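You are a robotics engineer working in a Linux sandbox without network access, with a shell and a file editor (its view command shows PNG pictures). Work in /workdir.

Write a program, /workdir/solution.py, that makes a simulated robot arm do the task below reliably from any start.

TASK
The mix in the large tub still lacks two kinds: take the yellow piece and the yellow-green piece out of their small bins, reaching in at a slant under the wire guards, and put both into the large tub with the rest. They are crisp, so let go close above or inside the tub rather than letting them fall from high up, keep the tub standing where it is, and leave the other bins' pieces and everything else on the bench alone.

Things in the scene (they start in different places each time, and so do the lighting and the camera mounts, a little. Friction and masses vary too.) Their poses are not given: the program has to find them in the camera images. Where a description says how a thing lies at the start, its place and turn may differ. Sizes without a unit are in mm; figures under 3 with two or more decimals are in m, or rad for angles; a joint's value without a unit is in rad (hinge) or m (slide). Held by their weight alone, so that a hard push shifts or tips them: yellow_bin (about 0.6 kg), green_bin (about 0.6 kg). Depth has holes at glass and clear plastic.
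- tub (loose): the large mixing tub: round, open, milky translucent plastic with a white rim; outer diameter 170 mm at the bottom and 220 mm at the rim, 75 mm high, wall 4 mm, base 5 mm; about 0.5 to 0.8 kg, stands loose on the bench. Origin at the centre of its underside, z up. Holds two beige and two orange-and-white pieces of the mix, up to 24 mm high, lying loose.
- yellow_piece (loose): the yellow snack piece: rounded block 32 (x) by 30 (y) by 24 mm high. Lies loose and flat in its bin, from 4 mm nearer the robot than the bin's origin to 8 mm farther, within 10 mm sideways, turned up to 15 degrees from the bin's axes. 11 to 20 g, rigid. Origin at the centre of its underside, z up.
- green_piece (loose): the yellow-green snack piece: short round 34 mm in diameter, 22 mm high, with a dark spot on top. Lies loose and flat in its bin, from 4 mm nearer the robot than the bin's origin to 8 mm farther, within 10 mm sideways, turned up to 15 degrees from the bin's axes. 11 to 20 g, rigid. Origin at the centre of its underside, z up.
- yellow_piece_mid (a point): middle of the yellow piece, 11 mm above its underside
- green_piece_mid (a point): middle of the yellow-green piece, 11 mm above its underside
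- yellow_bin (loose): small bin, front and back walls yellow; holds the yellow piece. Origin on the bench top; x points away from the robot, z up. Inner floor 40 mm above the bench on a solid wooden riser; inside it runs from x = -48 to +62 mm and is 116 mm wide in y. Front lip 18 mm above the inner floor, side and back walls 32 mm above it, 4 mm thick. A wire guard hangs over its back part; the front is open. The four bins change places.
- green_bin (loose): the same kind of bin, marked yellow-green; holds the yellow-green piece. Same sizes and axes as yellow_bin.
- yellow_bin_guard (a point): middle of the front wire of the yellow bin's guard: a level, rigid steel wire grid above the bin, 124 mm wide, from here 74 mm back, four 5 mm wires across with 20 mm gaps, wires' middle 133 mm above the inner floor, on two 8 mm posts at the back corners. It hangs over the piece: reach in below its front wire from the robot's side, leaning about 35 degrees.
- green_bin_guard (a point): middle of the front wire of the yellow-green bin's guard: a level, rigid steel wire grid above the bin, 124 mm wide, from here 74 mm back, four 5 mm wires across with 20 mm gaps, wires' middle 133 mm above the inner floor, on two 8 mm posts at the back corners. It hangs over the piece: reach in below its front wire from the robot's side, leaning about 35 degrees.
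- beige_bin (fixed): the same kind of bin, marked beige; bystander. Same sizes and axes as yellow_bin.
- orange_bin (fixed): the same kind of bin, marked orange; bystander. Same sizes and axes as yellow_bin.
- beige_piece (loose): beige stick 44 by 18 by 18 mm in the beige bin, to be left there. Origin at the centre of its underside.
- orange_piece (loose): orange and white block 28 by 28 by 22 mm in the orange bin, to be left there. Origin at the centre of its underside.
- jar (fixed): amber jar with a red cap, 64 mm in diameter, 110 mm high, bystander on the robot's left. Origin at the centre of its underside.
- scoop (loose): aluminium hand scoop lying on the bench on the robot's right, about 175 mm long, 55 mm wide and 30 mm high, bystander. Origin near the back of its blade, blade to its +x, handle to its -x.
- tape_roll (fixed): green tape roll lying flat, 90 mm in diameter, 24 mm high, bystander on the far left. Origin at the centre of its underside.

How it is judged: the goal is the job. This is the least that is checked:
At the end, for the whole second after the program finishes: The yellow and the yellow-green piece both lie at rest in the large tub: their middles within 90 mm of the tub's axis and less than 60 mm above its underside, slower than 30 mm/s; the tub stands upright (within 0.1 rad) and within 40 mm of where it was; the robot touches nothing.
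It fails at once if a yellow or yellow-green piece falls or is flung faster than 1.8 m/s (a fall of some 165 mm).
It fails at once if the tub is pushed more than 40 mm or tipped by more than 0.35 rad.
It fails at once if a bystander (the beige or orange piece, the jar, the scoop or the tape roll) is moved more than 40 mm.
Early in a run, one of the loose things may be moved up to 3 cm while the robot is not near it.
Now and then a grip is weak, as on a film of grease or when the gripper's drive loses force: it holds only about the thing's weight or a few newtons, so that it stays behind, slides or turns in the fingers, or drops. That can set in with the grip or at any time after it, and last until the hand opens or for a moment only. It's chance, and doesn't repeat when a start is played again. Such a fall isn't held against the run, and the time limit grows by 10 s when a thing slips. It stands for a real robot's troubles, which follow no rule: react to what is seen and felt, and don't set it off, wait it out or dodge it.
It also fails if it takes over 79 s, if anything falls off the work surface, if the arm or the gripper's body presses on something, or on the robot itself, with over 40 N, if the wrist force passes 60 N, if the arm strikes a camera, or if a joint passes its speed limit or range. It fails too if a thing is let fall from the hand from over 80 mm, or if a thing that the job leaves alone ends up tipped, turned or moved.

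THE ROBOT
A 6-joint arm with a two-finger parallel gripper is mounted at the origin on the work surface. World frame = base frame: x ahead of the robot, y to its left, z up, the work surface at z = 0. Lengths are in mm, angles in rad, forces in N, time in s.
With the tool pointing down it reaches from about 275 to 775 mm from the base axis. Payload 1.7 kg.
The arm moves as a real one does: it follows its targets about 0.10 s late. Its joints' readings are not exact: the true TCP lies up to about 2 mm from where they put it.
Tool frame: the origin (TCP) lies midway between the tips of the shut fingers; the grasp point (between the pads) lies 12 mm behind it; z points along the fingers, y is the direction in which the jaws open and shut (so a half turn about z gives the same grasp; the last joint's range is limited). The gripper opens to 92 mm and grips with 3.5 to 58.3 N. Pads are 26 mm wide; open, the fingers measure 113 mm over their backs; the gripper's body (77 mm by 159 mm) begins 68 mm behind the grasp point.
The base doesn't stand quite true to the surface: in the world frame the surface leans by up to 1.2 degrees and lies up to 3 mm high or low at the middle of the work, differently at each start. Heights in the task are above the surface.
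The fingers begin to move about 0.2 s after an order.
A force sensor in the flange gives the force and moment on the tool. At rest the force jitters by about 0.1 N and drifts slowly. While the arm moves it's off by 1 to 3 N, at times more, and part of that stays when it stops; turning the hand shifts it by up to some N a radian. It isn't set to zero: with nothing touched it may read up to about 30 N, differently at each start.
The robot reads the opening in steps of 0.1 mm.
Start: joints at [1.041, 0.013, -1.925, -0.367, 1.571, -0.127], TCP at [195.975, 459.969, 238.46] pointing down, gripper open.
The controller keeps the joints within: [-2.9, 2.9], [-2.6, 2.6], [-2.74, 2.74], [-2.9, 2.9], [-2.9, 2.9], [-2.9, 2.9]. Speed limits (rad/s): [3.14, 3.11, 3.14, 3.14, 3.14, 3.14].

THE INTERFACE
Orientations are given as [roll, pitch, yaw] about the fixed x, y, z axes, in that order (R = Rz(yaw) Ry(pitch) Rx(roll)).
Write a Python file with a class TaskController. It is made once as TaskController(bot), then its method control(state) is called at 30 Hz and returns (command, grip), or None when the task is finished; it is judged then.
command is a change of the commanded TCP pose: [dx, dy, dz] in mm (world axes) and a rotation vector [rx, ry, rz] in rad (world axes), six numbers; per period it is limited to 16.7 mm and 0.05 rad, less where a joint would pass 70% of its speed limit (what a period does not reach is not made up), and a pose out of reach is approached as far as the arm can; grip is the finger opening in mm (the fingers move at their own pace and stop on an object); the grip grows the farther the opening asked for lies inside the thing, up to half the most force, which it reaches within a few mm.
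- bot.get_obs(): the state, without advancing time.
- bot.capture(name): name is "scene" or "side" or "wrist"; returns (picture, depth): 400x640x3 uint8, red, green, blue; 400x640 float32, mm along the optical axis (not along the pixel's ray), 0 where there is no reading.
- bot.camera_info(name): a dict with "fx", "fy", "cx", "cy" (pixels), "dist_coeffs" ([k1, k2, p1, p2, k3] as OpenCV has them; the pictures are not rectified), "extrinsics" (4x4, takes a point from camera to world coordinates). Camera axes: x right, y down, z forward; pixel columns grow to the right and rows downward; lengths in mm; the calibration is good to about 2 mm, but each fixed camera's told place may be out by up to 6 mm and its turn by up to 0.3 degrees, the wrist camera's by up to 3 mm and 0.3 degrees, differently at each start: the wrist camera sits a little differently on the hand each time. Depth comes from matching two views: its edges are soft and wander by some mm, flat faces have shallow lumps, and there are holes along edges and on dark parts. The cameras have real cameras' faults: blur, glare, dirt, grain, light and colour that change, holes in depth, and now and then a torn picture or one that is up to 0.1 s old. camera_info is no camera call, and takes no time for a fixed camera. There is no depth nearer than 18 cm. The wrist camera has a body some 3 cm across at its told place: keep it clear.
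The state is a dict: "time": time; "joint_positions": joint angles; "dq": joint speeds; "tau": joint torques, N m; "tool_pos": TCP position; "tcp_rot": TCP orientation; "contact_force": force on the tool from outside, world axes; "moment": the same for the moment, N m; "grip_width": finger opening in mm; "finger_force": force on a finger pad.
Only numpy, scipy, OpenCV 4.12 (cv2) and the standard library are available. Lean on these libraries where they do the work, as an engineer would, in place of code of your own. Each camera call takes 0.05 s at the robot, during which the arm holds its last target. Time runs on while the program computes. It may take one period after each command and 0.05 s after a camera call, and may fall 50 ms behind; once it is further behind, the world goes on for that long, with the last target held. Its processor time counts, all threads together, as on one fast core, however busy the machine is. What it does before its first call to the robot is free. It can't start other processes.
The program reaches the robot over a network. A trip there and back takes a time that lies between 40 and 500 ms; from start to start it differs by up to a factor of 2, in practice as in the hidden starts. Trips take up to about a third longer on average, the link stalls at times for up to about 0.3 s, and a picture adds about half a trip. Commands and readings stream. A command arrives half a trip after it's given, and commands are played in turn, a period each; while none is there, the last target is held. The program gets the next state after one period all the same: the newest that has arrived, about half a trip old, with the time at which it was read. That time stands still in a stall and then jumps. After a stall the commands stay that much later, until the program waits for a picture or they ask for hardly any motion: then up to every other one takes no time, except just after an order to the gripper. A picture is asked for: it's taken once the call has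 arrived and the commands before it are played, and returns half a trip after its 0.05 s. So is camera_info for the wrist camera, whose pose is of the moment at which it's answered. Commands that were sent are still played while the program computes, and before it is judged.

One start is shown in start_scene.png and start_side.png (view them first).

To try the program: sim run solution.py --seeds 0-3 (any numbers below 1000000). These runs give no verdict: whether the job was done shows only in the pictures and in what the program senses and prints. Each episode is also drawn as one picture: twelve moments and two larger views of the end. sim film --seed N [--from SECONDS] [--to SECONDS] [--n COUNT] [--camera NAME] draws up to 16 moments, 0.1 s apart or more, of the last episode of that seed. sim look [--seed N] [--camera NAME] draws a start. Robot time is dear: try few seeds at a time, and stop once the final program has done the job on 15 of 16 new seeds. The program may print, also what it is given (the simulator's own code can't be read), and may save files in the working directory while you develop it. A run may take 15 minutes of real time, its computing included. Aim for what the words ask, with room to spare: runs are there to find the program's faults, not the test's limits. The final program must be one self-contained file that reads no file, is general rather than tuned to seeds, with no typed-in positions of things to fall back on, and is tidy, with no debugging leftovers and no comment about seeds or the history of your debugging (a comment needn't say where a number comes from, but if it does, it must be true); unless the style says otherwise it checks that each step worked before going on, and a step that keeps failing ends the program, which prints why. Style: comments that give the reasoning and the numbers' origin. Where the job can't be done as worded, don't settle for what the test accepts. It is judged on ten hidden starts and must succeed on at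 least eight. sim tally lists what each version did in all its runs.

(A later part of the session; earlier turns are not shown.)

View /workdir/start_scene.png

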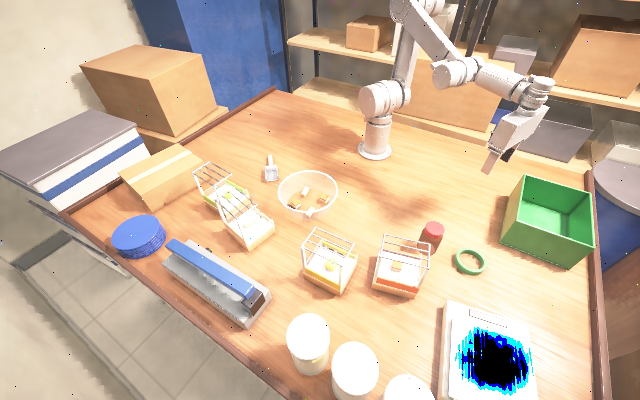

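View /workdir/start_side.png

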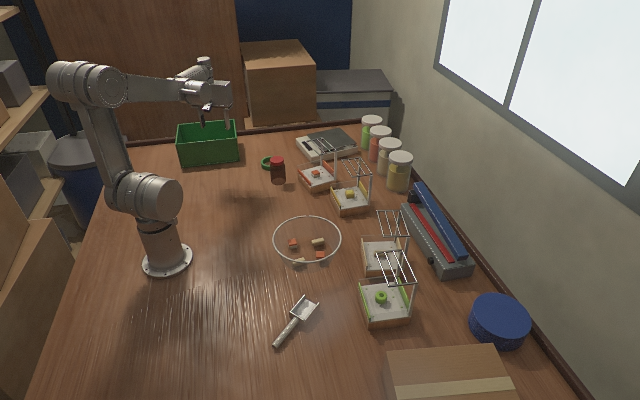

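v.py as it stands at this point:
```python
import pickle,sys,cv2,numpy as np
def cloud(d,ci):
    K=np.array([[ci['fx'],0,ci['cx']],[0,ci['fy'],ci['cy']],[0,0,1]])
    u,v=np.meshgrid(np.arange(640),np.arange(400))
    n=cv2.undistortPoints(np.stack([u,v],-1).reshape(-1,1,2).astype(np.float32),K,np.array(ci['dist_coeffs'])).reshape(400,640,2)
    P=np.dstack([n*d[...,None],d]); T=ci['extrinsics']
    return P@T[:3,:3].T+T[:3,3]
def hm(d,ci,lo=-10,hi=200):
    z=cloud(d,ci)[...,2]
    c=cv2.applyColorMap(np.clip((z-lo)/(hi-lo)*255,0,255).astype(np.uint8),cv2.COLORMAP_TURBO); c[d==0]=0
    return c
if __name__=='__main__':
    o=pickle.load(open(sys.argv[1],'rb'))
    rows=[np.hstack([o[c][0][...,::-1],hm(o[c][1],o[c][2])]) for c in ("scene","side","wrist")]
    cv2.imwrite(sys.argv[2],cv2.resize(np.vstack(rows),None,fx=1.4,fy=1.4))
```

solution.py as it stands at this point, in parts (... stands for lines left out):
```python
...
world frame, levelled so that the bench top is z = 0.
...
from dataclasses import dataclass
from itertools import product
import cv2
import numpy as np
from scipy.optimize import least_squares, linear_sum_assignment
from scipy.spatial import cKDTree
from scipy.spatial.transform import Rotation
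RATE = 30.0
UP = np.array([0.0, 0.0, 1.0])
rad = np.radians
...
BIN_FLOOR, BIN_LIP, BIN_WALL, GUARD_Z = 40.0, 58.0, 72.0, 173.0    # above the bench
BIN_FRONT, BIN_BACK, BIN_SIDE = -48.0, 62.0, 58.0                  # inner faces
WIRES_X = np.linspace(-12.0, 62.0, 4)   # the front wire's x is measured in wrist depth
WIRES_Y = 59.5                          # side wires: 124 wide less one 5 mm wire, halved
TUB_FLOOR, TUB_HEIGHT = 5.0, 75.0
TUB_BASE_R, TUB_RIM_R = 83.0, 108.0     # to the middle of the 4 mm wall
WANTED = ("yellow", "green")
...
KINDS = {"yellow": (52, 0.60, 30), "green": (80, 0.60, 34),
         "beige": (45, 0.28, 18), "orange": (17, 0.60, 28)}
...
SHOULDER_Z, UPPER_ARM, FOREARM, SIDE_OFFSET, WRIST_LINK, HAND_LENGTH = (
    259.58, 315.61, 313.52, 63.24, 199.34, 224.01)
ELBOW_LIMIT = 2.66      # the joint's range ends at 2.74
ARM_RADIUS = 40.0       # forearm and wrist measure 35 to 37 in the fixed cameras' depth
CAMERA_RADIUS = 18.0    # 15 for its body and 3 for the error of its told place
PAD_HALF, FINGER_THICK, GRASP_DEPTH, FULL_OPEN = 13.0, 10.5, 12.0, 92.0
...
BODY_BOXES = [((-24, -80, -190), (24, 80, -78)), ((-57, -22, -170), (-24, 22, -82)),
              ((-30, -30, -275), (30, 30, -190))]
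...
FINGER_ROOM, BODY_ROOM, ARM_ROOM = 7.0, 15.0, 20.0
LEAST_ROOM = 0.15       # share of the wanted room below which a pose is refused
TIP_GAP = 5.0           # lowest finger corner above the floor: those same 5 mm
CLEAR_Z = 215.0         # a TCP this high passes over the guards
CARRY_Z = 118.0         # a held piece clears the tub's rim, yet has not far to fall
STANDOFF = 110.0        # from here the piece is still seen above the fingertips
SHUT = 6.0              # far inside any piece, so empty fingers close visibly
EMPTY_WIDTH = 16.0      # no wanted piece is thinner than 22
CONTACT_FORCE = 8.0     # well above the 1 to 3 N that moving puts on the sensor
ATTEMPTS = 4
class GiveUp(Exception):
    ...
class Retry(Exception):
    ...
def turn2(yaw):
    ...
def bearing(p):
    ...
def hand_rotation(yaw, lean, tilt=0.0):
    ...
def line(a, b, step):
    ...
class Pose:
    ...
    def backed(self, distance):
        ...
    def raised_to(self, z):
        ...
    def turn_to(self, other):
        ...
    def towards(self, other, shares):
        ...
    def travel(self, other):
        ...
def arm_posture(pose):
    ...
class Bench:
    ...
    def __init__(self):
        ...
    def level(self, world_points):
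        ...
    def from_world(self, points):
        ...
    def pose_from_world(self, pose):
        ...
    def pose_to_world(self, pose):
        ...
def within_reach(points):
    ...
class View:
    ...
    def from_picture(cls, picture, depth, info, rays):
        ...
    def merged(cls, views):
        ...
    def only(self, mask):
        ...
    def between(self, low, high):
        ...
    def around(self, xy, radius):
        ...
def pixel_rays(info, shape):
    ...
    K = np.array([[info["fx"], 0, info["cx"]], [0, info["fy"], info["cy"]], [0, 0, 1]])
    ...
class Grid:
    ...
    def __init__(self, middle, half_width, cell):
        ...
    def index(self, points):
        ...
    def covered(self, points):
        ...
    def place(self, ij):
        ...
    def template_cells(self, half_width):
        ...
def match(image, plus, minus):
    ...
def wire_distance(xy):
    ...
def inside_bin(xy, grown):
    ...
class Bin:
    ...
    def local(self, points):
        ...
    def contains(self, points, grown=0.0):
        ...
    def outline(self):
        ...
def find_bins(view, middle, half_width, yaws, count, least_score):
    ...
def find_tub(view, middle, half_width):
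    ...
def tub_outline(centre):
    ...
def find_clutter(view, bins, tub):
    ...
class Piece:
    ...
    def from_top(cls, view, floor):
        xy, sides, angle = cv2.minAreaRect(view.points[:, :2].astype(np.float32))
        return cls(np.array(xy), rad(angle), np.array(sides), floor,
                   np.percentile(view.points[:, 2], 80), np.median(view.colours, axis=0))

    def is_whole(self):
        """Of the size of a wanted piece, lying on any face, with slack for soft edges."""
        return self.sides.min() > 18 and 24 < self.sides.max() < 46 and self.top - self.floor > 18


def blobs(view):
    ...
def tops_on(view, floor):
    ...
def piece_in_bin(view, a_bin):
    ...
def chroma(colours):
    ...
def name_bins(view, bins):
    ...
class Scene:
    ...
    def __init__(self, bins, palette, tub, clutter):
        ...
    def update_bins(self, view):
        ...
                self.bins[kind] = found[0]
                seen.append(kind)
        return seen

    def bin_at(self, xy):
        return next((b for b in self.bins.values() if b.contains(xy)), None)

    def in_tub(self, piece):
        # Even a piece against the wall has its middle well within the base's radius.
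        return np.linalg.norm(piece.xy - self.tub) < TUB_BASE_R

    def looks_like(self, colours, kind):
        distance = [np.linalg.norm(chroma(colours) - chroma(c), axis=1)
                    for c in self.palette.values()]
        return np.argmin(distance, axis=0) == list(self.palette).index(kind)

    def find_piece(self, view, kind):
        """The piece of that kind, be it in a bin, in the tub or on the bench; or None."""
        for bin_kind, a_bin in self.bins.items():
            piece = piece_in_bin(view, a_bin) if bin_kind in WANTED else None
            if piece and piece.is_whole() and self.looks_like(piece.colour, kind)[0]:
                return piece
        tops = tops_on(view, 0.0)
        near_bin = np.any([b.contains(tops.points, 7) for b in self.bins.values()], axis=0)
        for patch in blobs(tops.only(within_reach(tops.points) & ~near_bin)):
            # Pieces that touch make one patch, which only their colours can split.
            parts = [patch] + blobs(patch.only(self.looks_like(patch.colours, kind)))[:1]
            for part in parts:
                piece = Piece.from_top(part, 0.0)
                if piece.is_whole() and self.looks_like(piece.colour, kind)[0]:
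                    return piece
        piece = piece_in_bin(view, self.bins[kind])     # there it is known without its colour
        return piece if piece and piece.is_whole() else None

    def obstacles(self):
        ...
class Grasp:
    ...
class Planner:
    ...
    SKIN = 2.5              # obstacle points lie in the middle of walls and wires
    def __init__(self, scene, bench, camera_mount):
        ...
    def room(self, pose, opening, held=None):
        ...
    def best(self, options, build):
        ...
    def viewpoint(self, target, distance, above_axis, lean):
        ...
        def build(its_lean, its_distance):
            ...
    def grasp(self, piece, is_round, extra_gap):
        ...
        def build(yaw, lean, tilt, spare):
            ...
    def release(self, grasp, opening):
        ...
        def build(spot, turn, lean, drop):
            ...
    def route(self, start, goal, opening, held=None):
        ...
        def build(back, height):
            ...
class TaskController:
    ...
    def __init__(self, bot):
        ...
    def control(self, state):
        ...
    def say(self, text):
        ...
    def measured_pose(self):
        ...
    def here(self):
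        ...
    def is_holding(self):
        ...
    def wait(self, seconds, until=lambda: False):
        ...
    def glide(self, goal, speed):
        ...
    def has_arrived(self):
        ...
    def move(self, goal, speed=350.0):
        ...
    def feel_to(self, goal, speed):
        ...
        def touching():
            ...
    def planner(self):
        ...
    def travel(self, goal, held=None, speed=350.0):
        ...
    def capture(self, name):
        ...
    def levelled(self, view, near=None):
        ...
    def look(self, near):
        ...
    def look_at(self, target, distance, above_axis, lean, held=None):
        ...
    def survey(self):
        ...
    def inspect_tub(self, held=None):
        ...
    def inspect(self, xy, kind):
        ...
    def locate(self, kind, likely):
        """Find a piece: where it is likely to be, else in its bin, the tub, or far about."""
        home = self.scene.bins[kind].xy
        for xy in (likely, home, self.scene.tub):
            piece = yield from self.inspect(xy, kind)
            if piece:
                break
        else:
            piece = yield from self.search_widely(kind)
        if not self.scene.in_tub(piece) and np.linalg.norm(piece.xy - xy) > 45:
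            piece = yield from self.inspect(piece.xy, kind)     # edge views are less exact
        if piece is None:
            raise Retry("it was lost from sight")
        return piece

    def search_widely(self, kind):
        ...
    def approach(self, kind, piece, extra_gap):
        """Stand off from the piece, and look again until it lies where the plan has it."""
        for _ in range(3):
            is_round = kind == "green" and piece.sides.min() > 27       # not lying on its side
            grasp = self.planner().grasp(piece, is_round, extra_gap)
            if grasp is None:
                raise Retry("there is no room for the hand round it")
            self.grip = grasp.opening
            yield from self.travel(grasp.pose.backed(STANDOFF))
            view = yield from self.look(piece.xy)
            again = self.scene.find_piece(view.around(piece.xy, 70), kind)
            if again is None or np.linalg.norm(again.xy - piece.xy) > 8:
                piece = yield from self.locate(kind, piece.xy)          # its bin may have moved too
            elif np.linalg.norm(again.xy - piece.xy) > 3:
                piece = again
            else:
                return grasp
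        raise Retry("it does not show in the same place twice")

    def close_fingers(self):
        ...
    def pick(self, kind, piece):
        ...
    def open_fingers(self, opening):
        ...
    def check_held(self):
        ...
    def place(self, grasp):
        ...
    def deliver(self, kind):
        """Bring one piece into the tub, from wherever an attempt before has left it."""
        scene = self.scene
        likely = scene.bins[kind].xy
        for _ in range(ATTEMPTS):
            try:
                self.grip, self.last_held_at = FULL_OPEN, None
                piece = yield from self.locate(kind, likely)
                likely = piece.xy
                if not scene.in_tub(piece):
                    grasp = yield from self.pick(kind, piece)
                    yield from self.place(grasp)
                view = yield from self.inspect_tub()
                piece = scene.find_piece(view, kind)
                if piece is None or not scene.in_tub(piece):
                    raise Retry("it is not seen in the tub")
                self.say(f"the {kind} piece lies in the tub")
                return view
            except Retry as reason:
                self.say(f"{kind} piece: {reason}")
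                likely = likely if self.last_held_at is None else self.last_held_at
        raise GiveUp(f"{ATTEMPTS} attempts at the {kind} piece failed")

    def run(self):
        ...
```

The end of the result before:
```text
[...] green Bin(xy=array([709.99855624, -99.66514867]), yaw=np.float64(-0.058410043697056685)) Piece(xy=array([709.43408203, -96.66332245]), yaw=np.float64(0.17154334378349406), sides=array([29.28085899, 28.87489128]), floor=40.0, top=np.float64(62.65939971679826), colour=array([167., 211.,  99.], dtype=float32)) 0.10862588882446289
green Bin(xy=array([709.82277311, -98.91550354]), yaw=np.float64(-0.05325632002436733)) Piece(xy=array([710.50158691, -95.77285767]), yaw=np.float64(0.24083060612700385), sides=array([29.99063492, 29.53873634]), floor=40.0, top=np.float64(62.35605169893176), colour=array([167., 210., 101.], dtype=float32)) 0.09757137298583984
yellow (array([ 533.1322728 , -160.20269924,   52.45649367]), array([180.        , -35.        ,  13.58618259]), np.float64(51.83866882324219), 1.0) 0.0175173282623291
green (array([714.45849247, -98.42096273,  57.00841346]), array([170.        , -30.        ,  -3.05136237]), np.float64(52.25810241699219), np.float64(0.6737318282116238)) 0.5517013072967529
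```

```bash
cd /workdir; python3 - <<'E'
s=open('solution.py').read()
def rep(a,b):
    global s
    assert s.count(a)==1,a
    s=s.replace(a,b)
rep('''        return cls(np.array(xy), rad(angle), np.array(sides), floor,
''','''        # Keeping only level pixels trims about 3 mm off each side's length.
        return cls(np.array(xy), rad(angle), np.array(sides) + 3, floor,
''')
rep('''        """Of the size of a wanted piece, lying on any face, with slack for soft edges."""
        return self.sides.min() > 18 and 24 < self.sides.max() < 46 and self.top - self.floor > 18
''','''        """Of the size of a wanted piece, lying on any face; a beige stick is longer and lower."""
        return self.sides.min() > 19 and 25 < self.sides.max() < 42 and self.top - self.floor > 20
''')
rep('''        distance = [np.linalg.norm(chroma(colours) - chroma(c), axis=1)
                    for c in self.palette.values()]
        return np.argmin(distance, axis=0) == list(self.palette).index(kind)
''','''        """By hue alone, which glare leaves as it is. Orange, yellow and green lie some 30
        degrees apart; beige has yellow's hue and must be ruled out by its shape."""
        seen, known = chroma(colours), chroma(self.palette[kind])[0]
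        saturation = np.linalg.norm(seen, axis=1)
        along = seen @ known / np.linalg.norm(known)
        return (saturation > 0.12) & (along > saturation * np.cos(rad(15)))
''')
rep('''            # Pieces that touch make one patch, which only their colours can split.
            parts = [patch] + blobs(patch.only(self.looks_like(patch.colours, kind)))[:1]
            for part in parts:
                piece = Piece.from_top(part, 0.0)
''','''            floor = TUB_FLOOR * self.in_tub(patch.points[:, :2].mean(0))
            # Pieces that touch make one patch: split it by hue, and by height from beige.
            own = self.looks_like(patch.colours, kind) & (patch.points[:, 2] > floor + 20)
            for part in [patch] + blobs(patch.only(own))[:1]:
                piece = Piece.from_top(part, floor)
''')
rep('''    def in_tub(self, piece):''','''    def in_tub(self, xy):''')
rep('np.linalg.norm(piece.xy - self.tub) < TUB_BASE_R','np.linalg.norm(xy - self.tub) < TUB_BASE_R')
s=s.replace('in_tub(piece)','in_tub(piece.xy)')
rep('''kind == "green" and piece.sides.min() > 27       # not lying on its side''','''kind == "green" and piece.top - piece.floor < 28     # not on its side''')
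open('solution.py','w').write(s)
E
python3 mkdev.py; sim run dev.py --seeds 3-4
```

```text
seed 3: ran (41.43 s, 0.84 s of it while the program computed)
  peaks (forces smoothed over 0.04 s; joint_speed as a share of its limit): {'wrist_N': 1.91, 'joint_speed': 0.52}
  printed:
      4.0 s  bins {'beige': ([633.0, 109.0], 2), 'yellow': ([641.0, -39.0], 6), 'green': ([643.0, -297.0], -1), 'orange': ([620.0, 330.0], 3)} tub [418. 103.]
       see yellow ([642.1, -43.7], [31.5, 30.6], 19, 24.9, [154.0, 137.0, 75.0])
       grasp p [648.6 -41.5  52.5] rpy [180. -35.  19.] open 53 room 1.00 cpu 0.00
       see yellow ([641.6, -44.1], [32.8, 32.0], 18, 24.9, [147.0, 129.0, 70.0])
     14.1 s  closed w 29.8 f 29.1 dF [-0.3  0.2  0.3]
       release rel [ 6.5  1.6 24.3] rpy [180. -20.  14.] room 1.00 cpu 0.00
       see yellow ([418.2, 103.5], [31.6, 32.3], 14, 25.1, [195.0, 168.0, 96.0])
     22.9 s  the yellow piece lies in the tub
       see green ([639.4, -306.9], [32.5, 30.9], 39, 22.6, [145.0, 172.0, 86.0])
       grasp p [ 646.3 -307.1   52.5] rpy [180. -35.  -1.] open 55 room 1.00 cpu 0.00
       see green ([640.6, -306.4], [34.4, 33.9], 51, 22.6, [141.0, 169.0, 81.0])
     29.8 s  closed w 33.1 f 29.2 dF [ 0.5 -0.1  0.3]
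       release rel [-5.3 46.  36.5] rpy [180. -20. -16.] room 1.00 cpu 0.57
       see green ([406.2, 152.3], [31.6, 33.8], 31, 22.6, [152.0, 177.0, 93.0])
     39.7 s  the green piece lies in the tub
     39.7 s  done: both pieces were seen in the tub
    data/r_21639497.pkl
seed 4: ran (46.02 s, 1.02 s of it while the program computed)
  peaks (forces smoothed over 0.04 s; joint_speed as a share of its limit): {'wrist_N': 1.74, 'joint_speed': 0.49}
  printed:
      3.9 s  bins {'beige': ([705.0, 73.0], -1), 'green': ([710.0, -99.0], -3), 'yellow': ([531.0, -164.0], -2), 'orange': ([618.0, 292.0], -3)} tub [407. 156.]
       see yellow ([527.1, -162.9], [33.6, 31.6], 10, 24.8, [197.0, 188.0, 97.0])
       grasp p [ 533.8 -161.7   52.5] rpy [180. -35.  10.] open 54 room 1.00 cpu 0.00
       see yellow ([526.7, -161.7], [32.2, 32.5], 8, 24.9, [157.0, 147.0, 77.0])
     12.9 s  closed w 29.8 f 29.1 dF [-0.3 -0.1 -0.2]
     14.1 s  yellow piece: it slipped from the fingers
       see yellow ([522.2, -160.7], [33.4, 31.8], 9, 24.8, [181.0, 172.0, 89.0])
       grasp p [ 529.  -159.6   52.5] rpy [180. -35.   9.] open 54 room 1.00 cpu 0.00
       see yellow ([523.1, -159.6], [33.0, 32.2], 9, 24.9, [157.0, 144.0, 77.0])
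     19.5 s  closed w 29.8 f 29.1 dF [-0.1  0.2  0.1]
       release rel [ 0.2 -3.6 24.6] rpy [180. -20.  21.] room 0.86 cpu 0.02
       see yellow ([399.0, 151.6], [30.7, 31.3], 21, 25.1, [232.0, 225.0, 122.0])
     28.4 s  the yellow piece lies in the tub
       see green ([709.5, -97.5], [31.8, 33.1], 26, 22.7, [146.0, 185.0, 89.0])
       grasp p [715.2 -99.9  57.2] rpy [170. -30.  -3.] open 55 room 0.75 cpu 0.46
       see green ([710.7, -96.5], [32.1, 33.9], 7, 22.6, [181.0, 225.0, 110.0])
     35.0 s  closed w 33.4 f 28.7 dF [0.3 0.2 0.8]
       release rel [30.5 38.5 36.9] rpy [180. -20.  -9.] room 1.00 cpu 0.10
       route [[662.0, -77.0, 152.0], [437.0, 195.0, 118.0]] 0.06
       see green ([431.3, 200.3], [32.0, 33.1], 20, 22.9, [190.0, 231.0, 114.0])
     44.4 s  the green piece lies in the tub
     44.4 s  done: both pieces were seen in the tub
    data/r_21656971.pkl
seed 3 drawn, picture: /workdir/pics/film_7_3.png
seed 4 drawn, picture: /workdir/pics/film_7_4.png
2 run
```

View /workdir/pics/film_7_4.png

```bash
cd /workdir; sim tally; sim film --seed 4 --from 32 --to 42 --n 16 --camera side; cat > v3.py <<'E'
import pickle,sys,cv2,numpy as np
from v import hm
o,log=pickle.load(open(sys.argv[1],'rb'))
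T=[]
for c,im,d,ci,st in o:
    if c=='wrist':
        a=im[...,::-1].copy();cv2.putText(a,'%.1f'%st['time'],(5,25),0,.8,(255,255,255),2);T.append(cv2.resize(np.hstack([a,hm(d,ci,-5,120)]),(900,281)))
if len(sys.argv)>2: T=T[int(sys.argv[2]):int(sys.argv[3])]
if len(T)%2:T.append(T[0]*0)
cv2.imwrite('a.png',np.vstack([np.hstack(T[i:i+2]) for i in range(0,len(T),2)]))
E
python3 v3.py data/r_21656971.pkl
```

View /workdir/a.png

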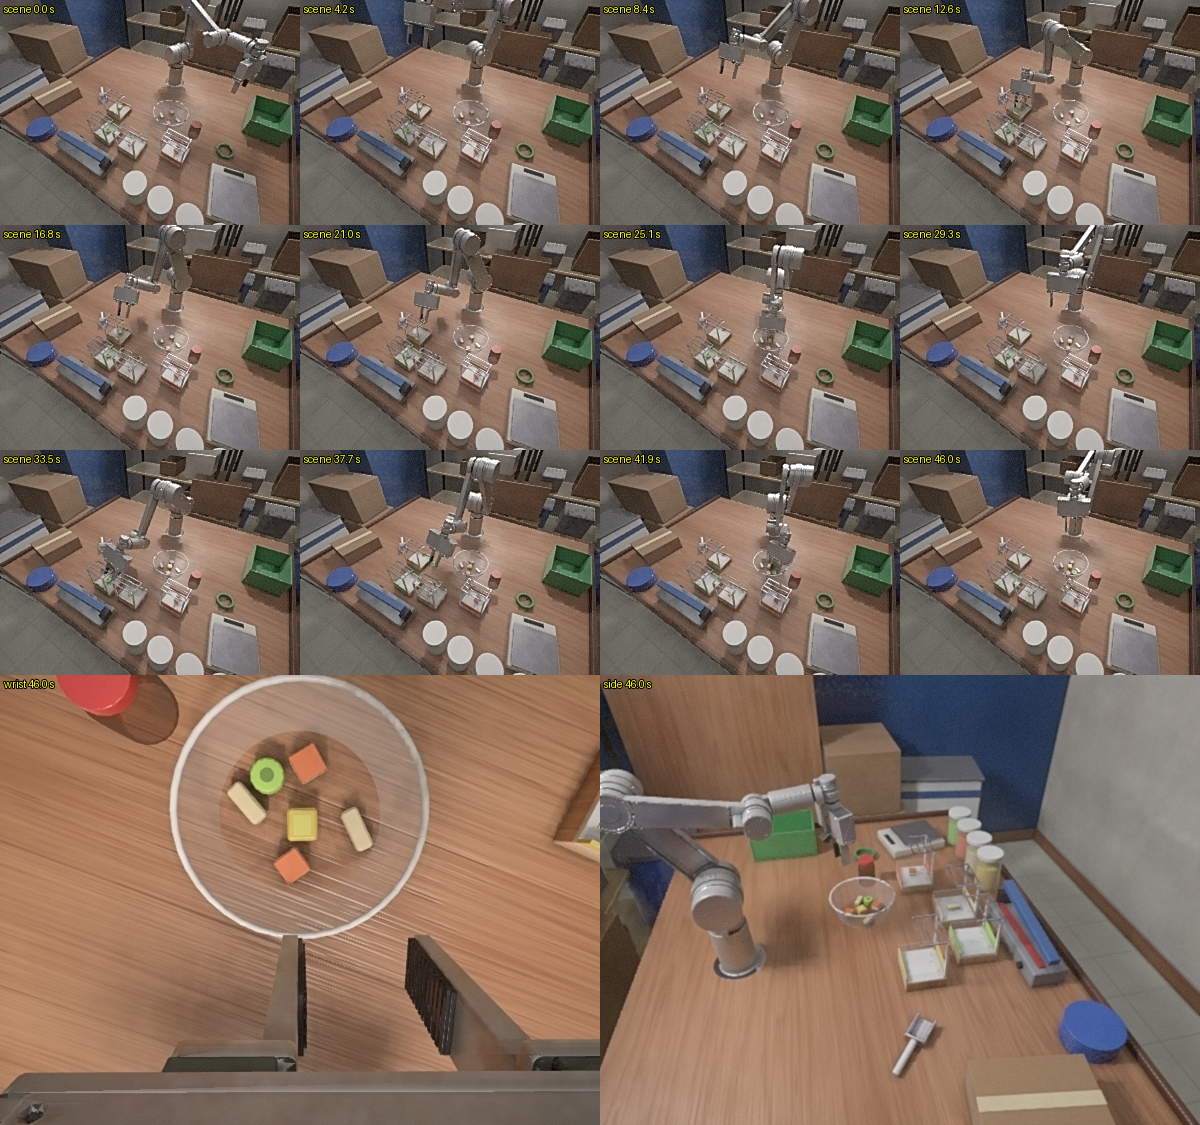

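```text
version 1, probe.py: 2 runs, on seeds 0-1; peak wrist force 0 N, highest fall 0 mm, largest shift of a thing to be left alone 0 mm
version 2, probe2.py: 3 runs, on seeds 2-4; peak wrist force 3 N, highest fall 0 mm, largest shift of a thing to be left alone 0 mm
version 3, dev.py: 2 runs, on seeds 3-4; peak wrist force 2 N, highest fall 9 mm, largest shift of a thing to be left alone 0 mm
The program as it stands hasn't run.
picture: /workdir/pics/part_0_4.png
```

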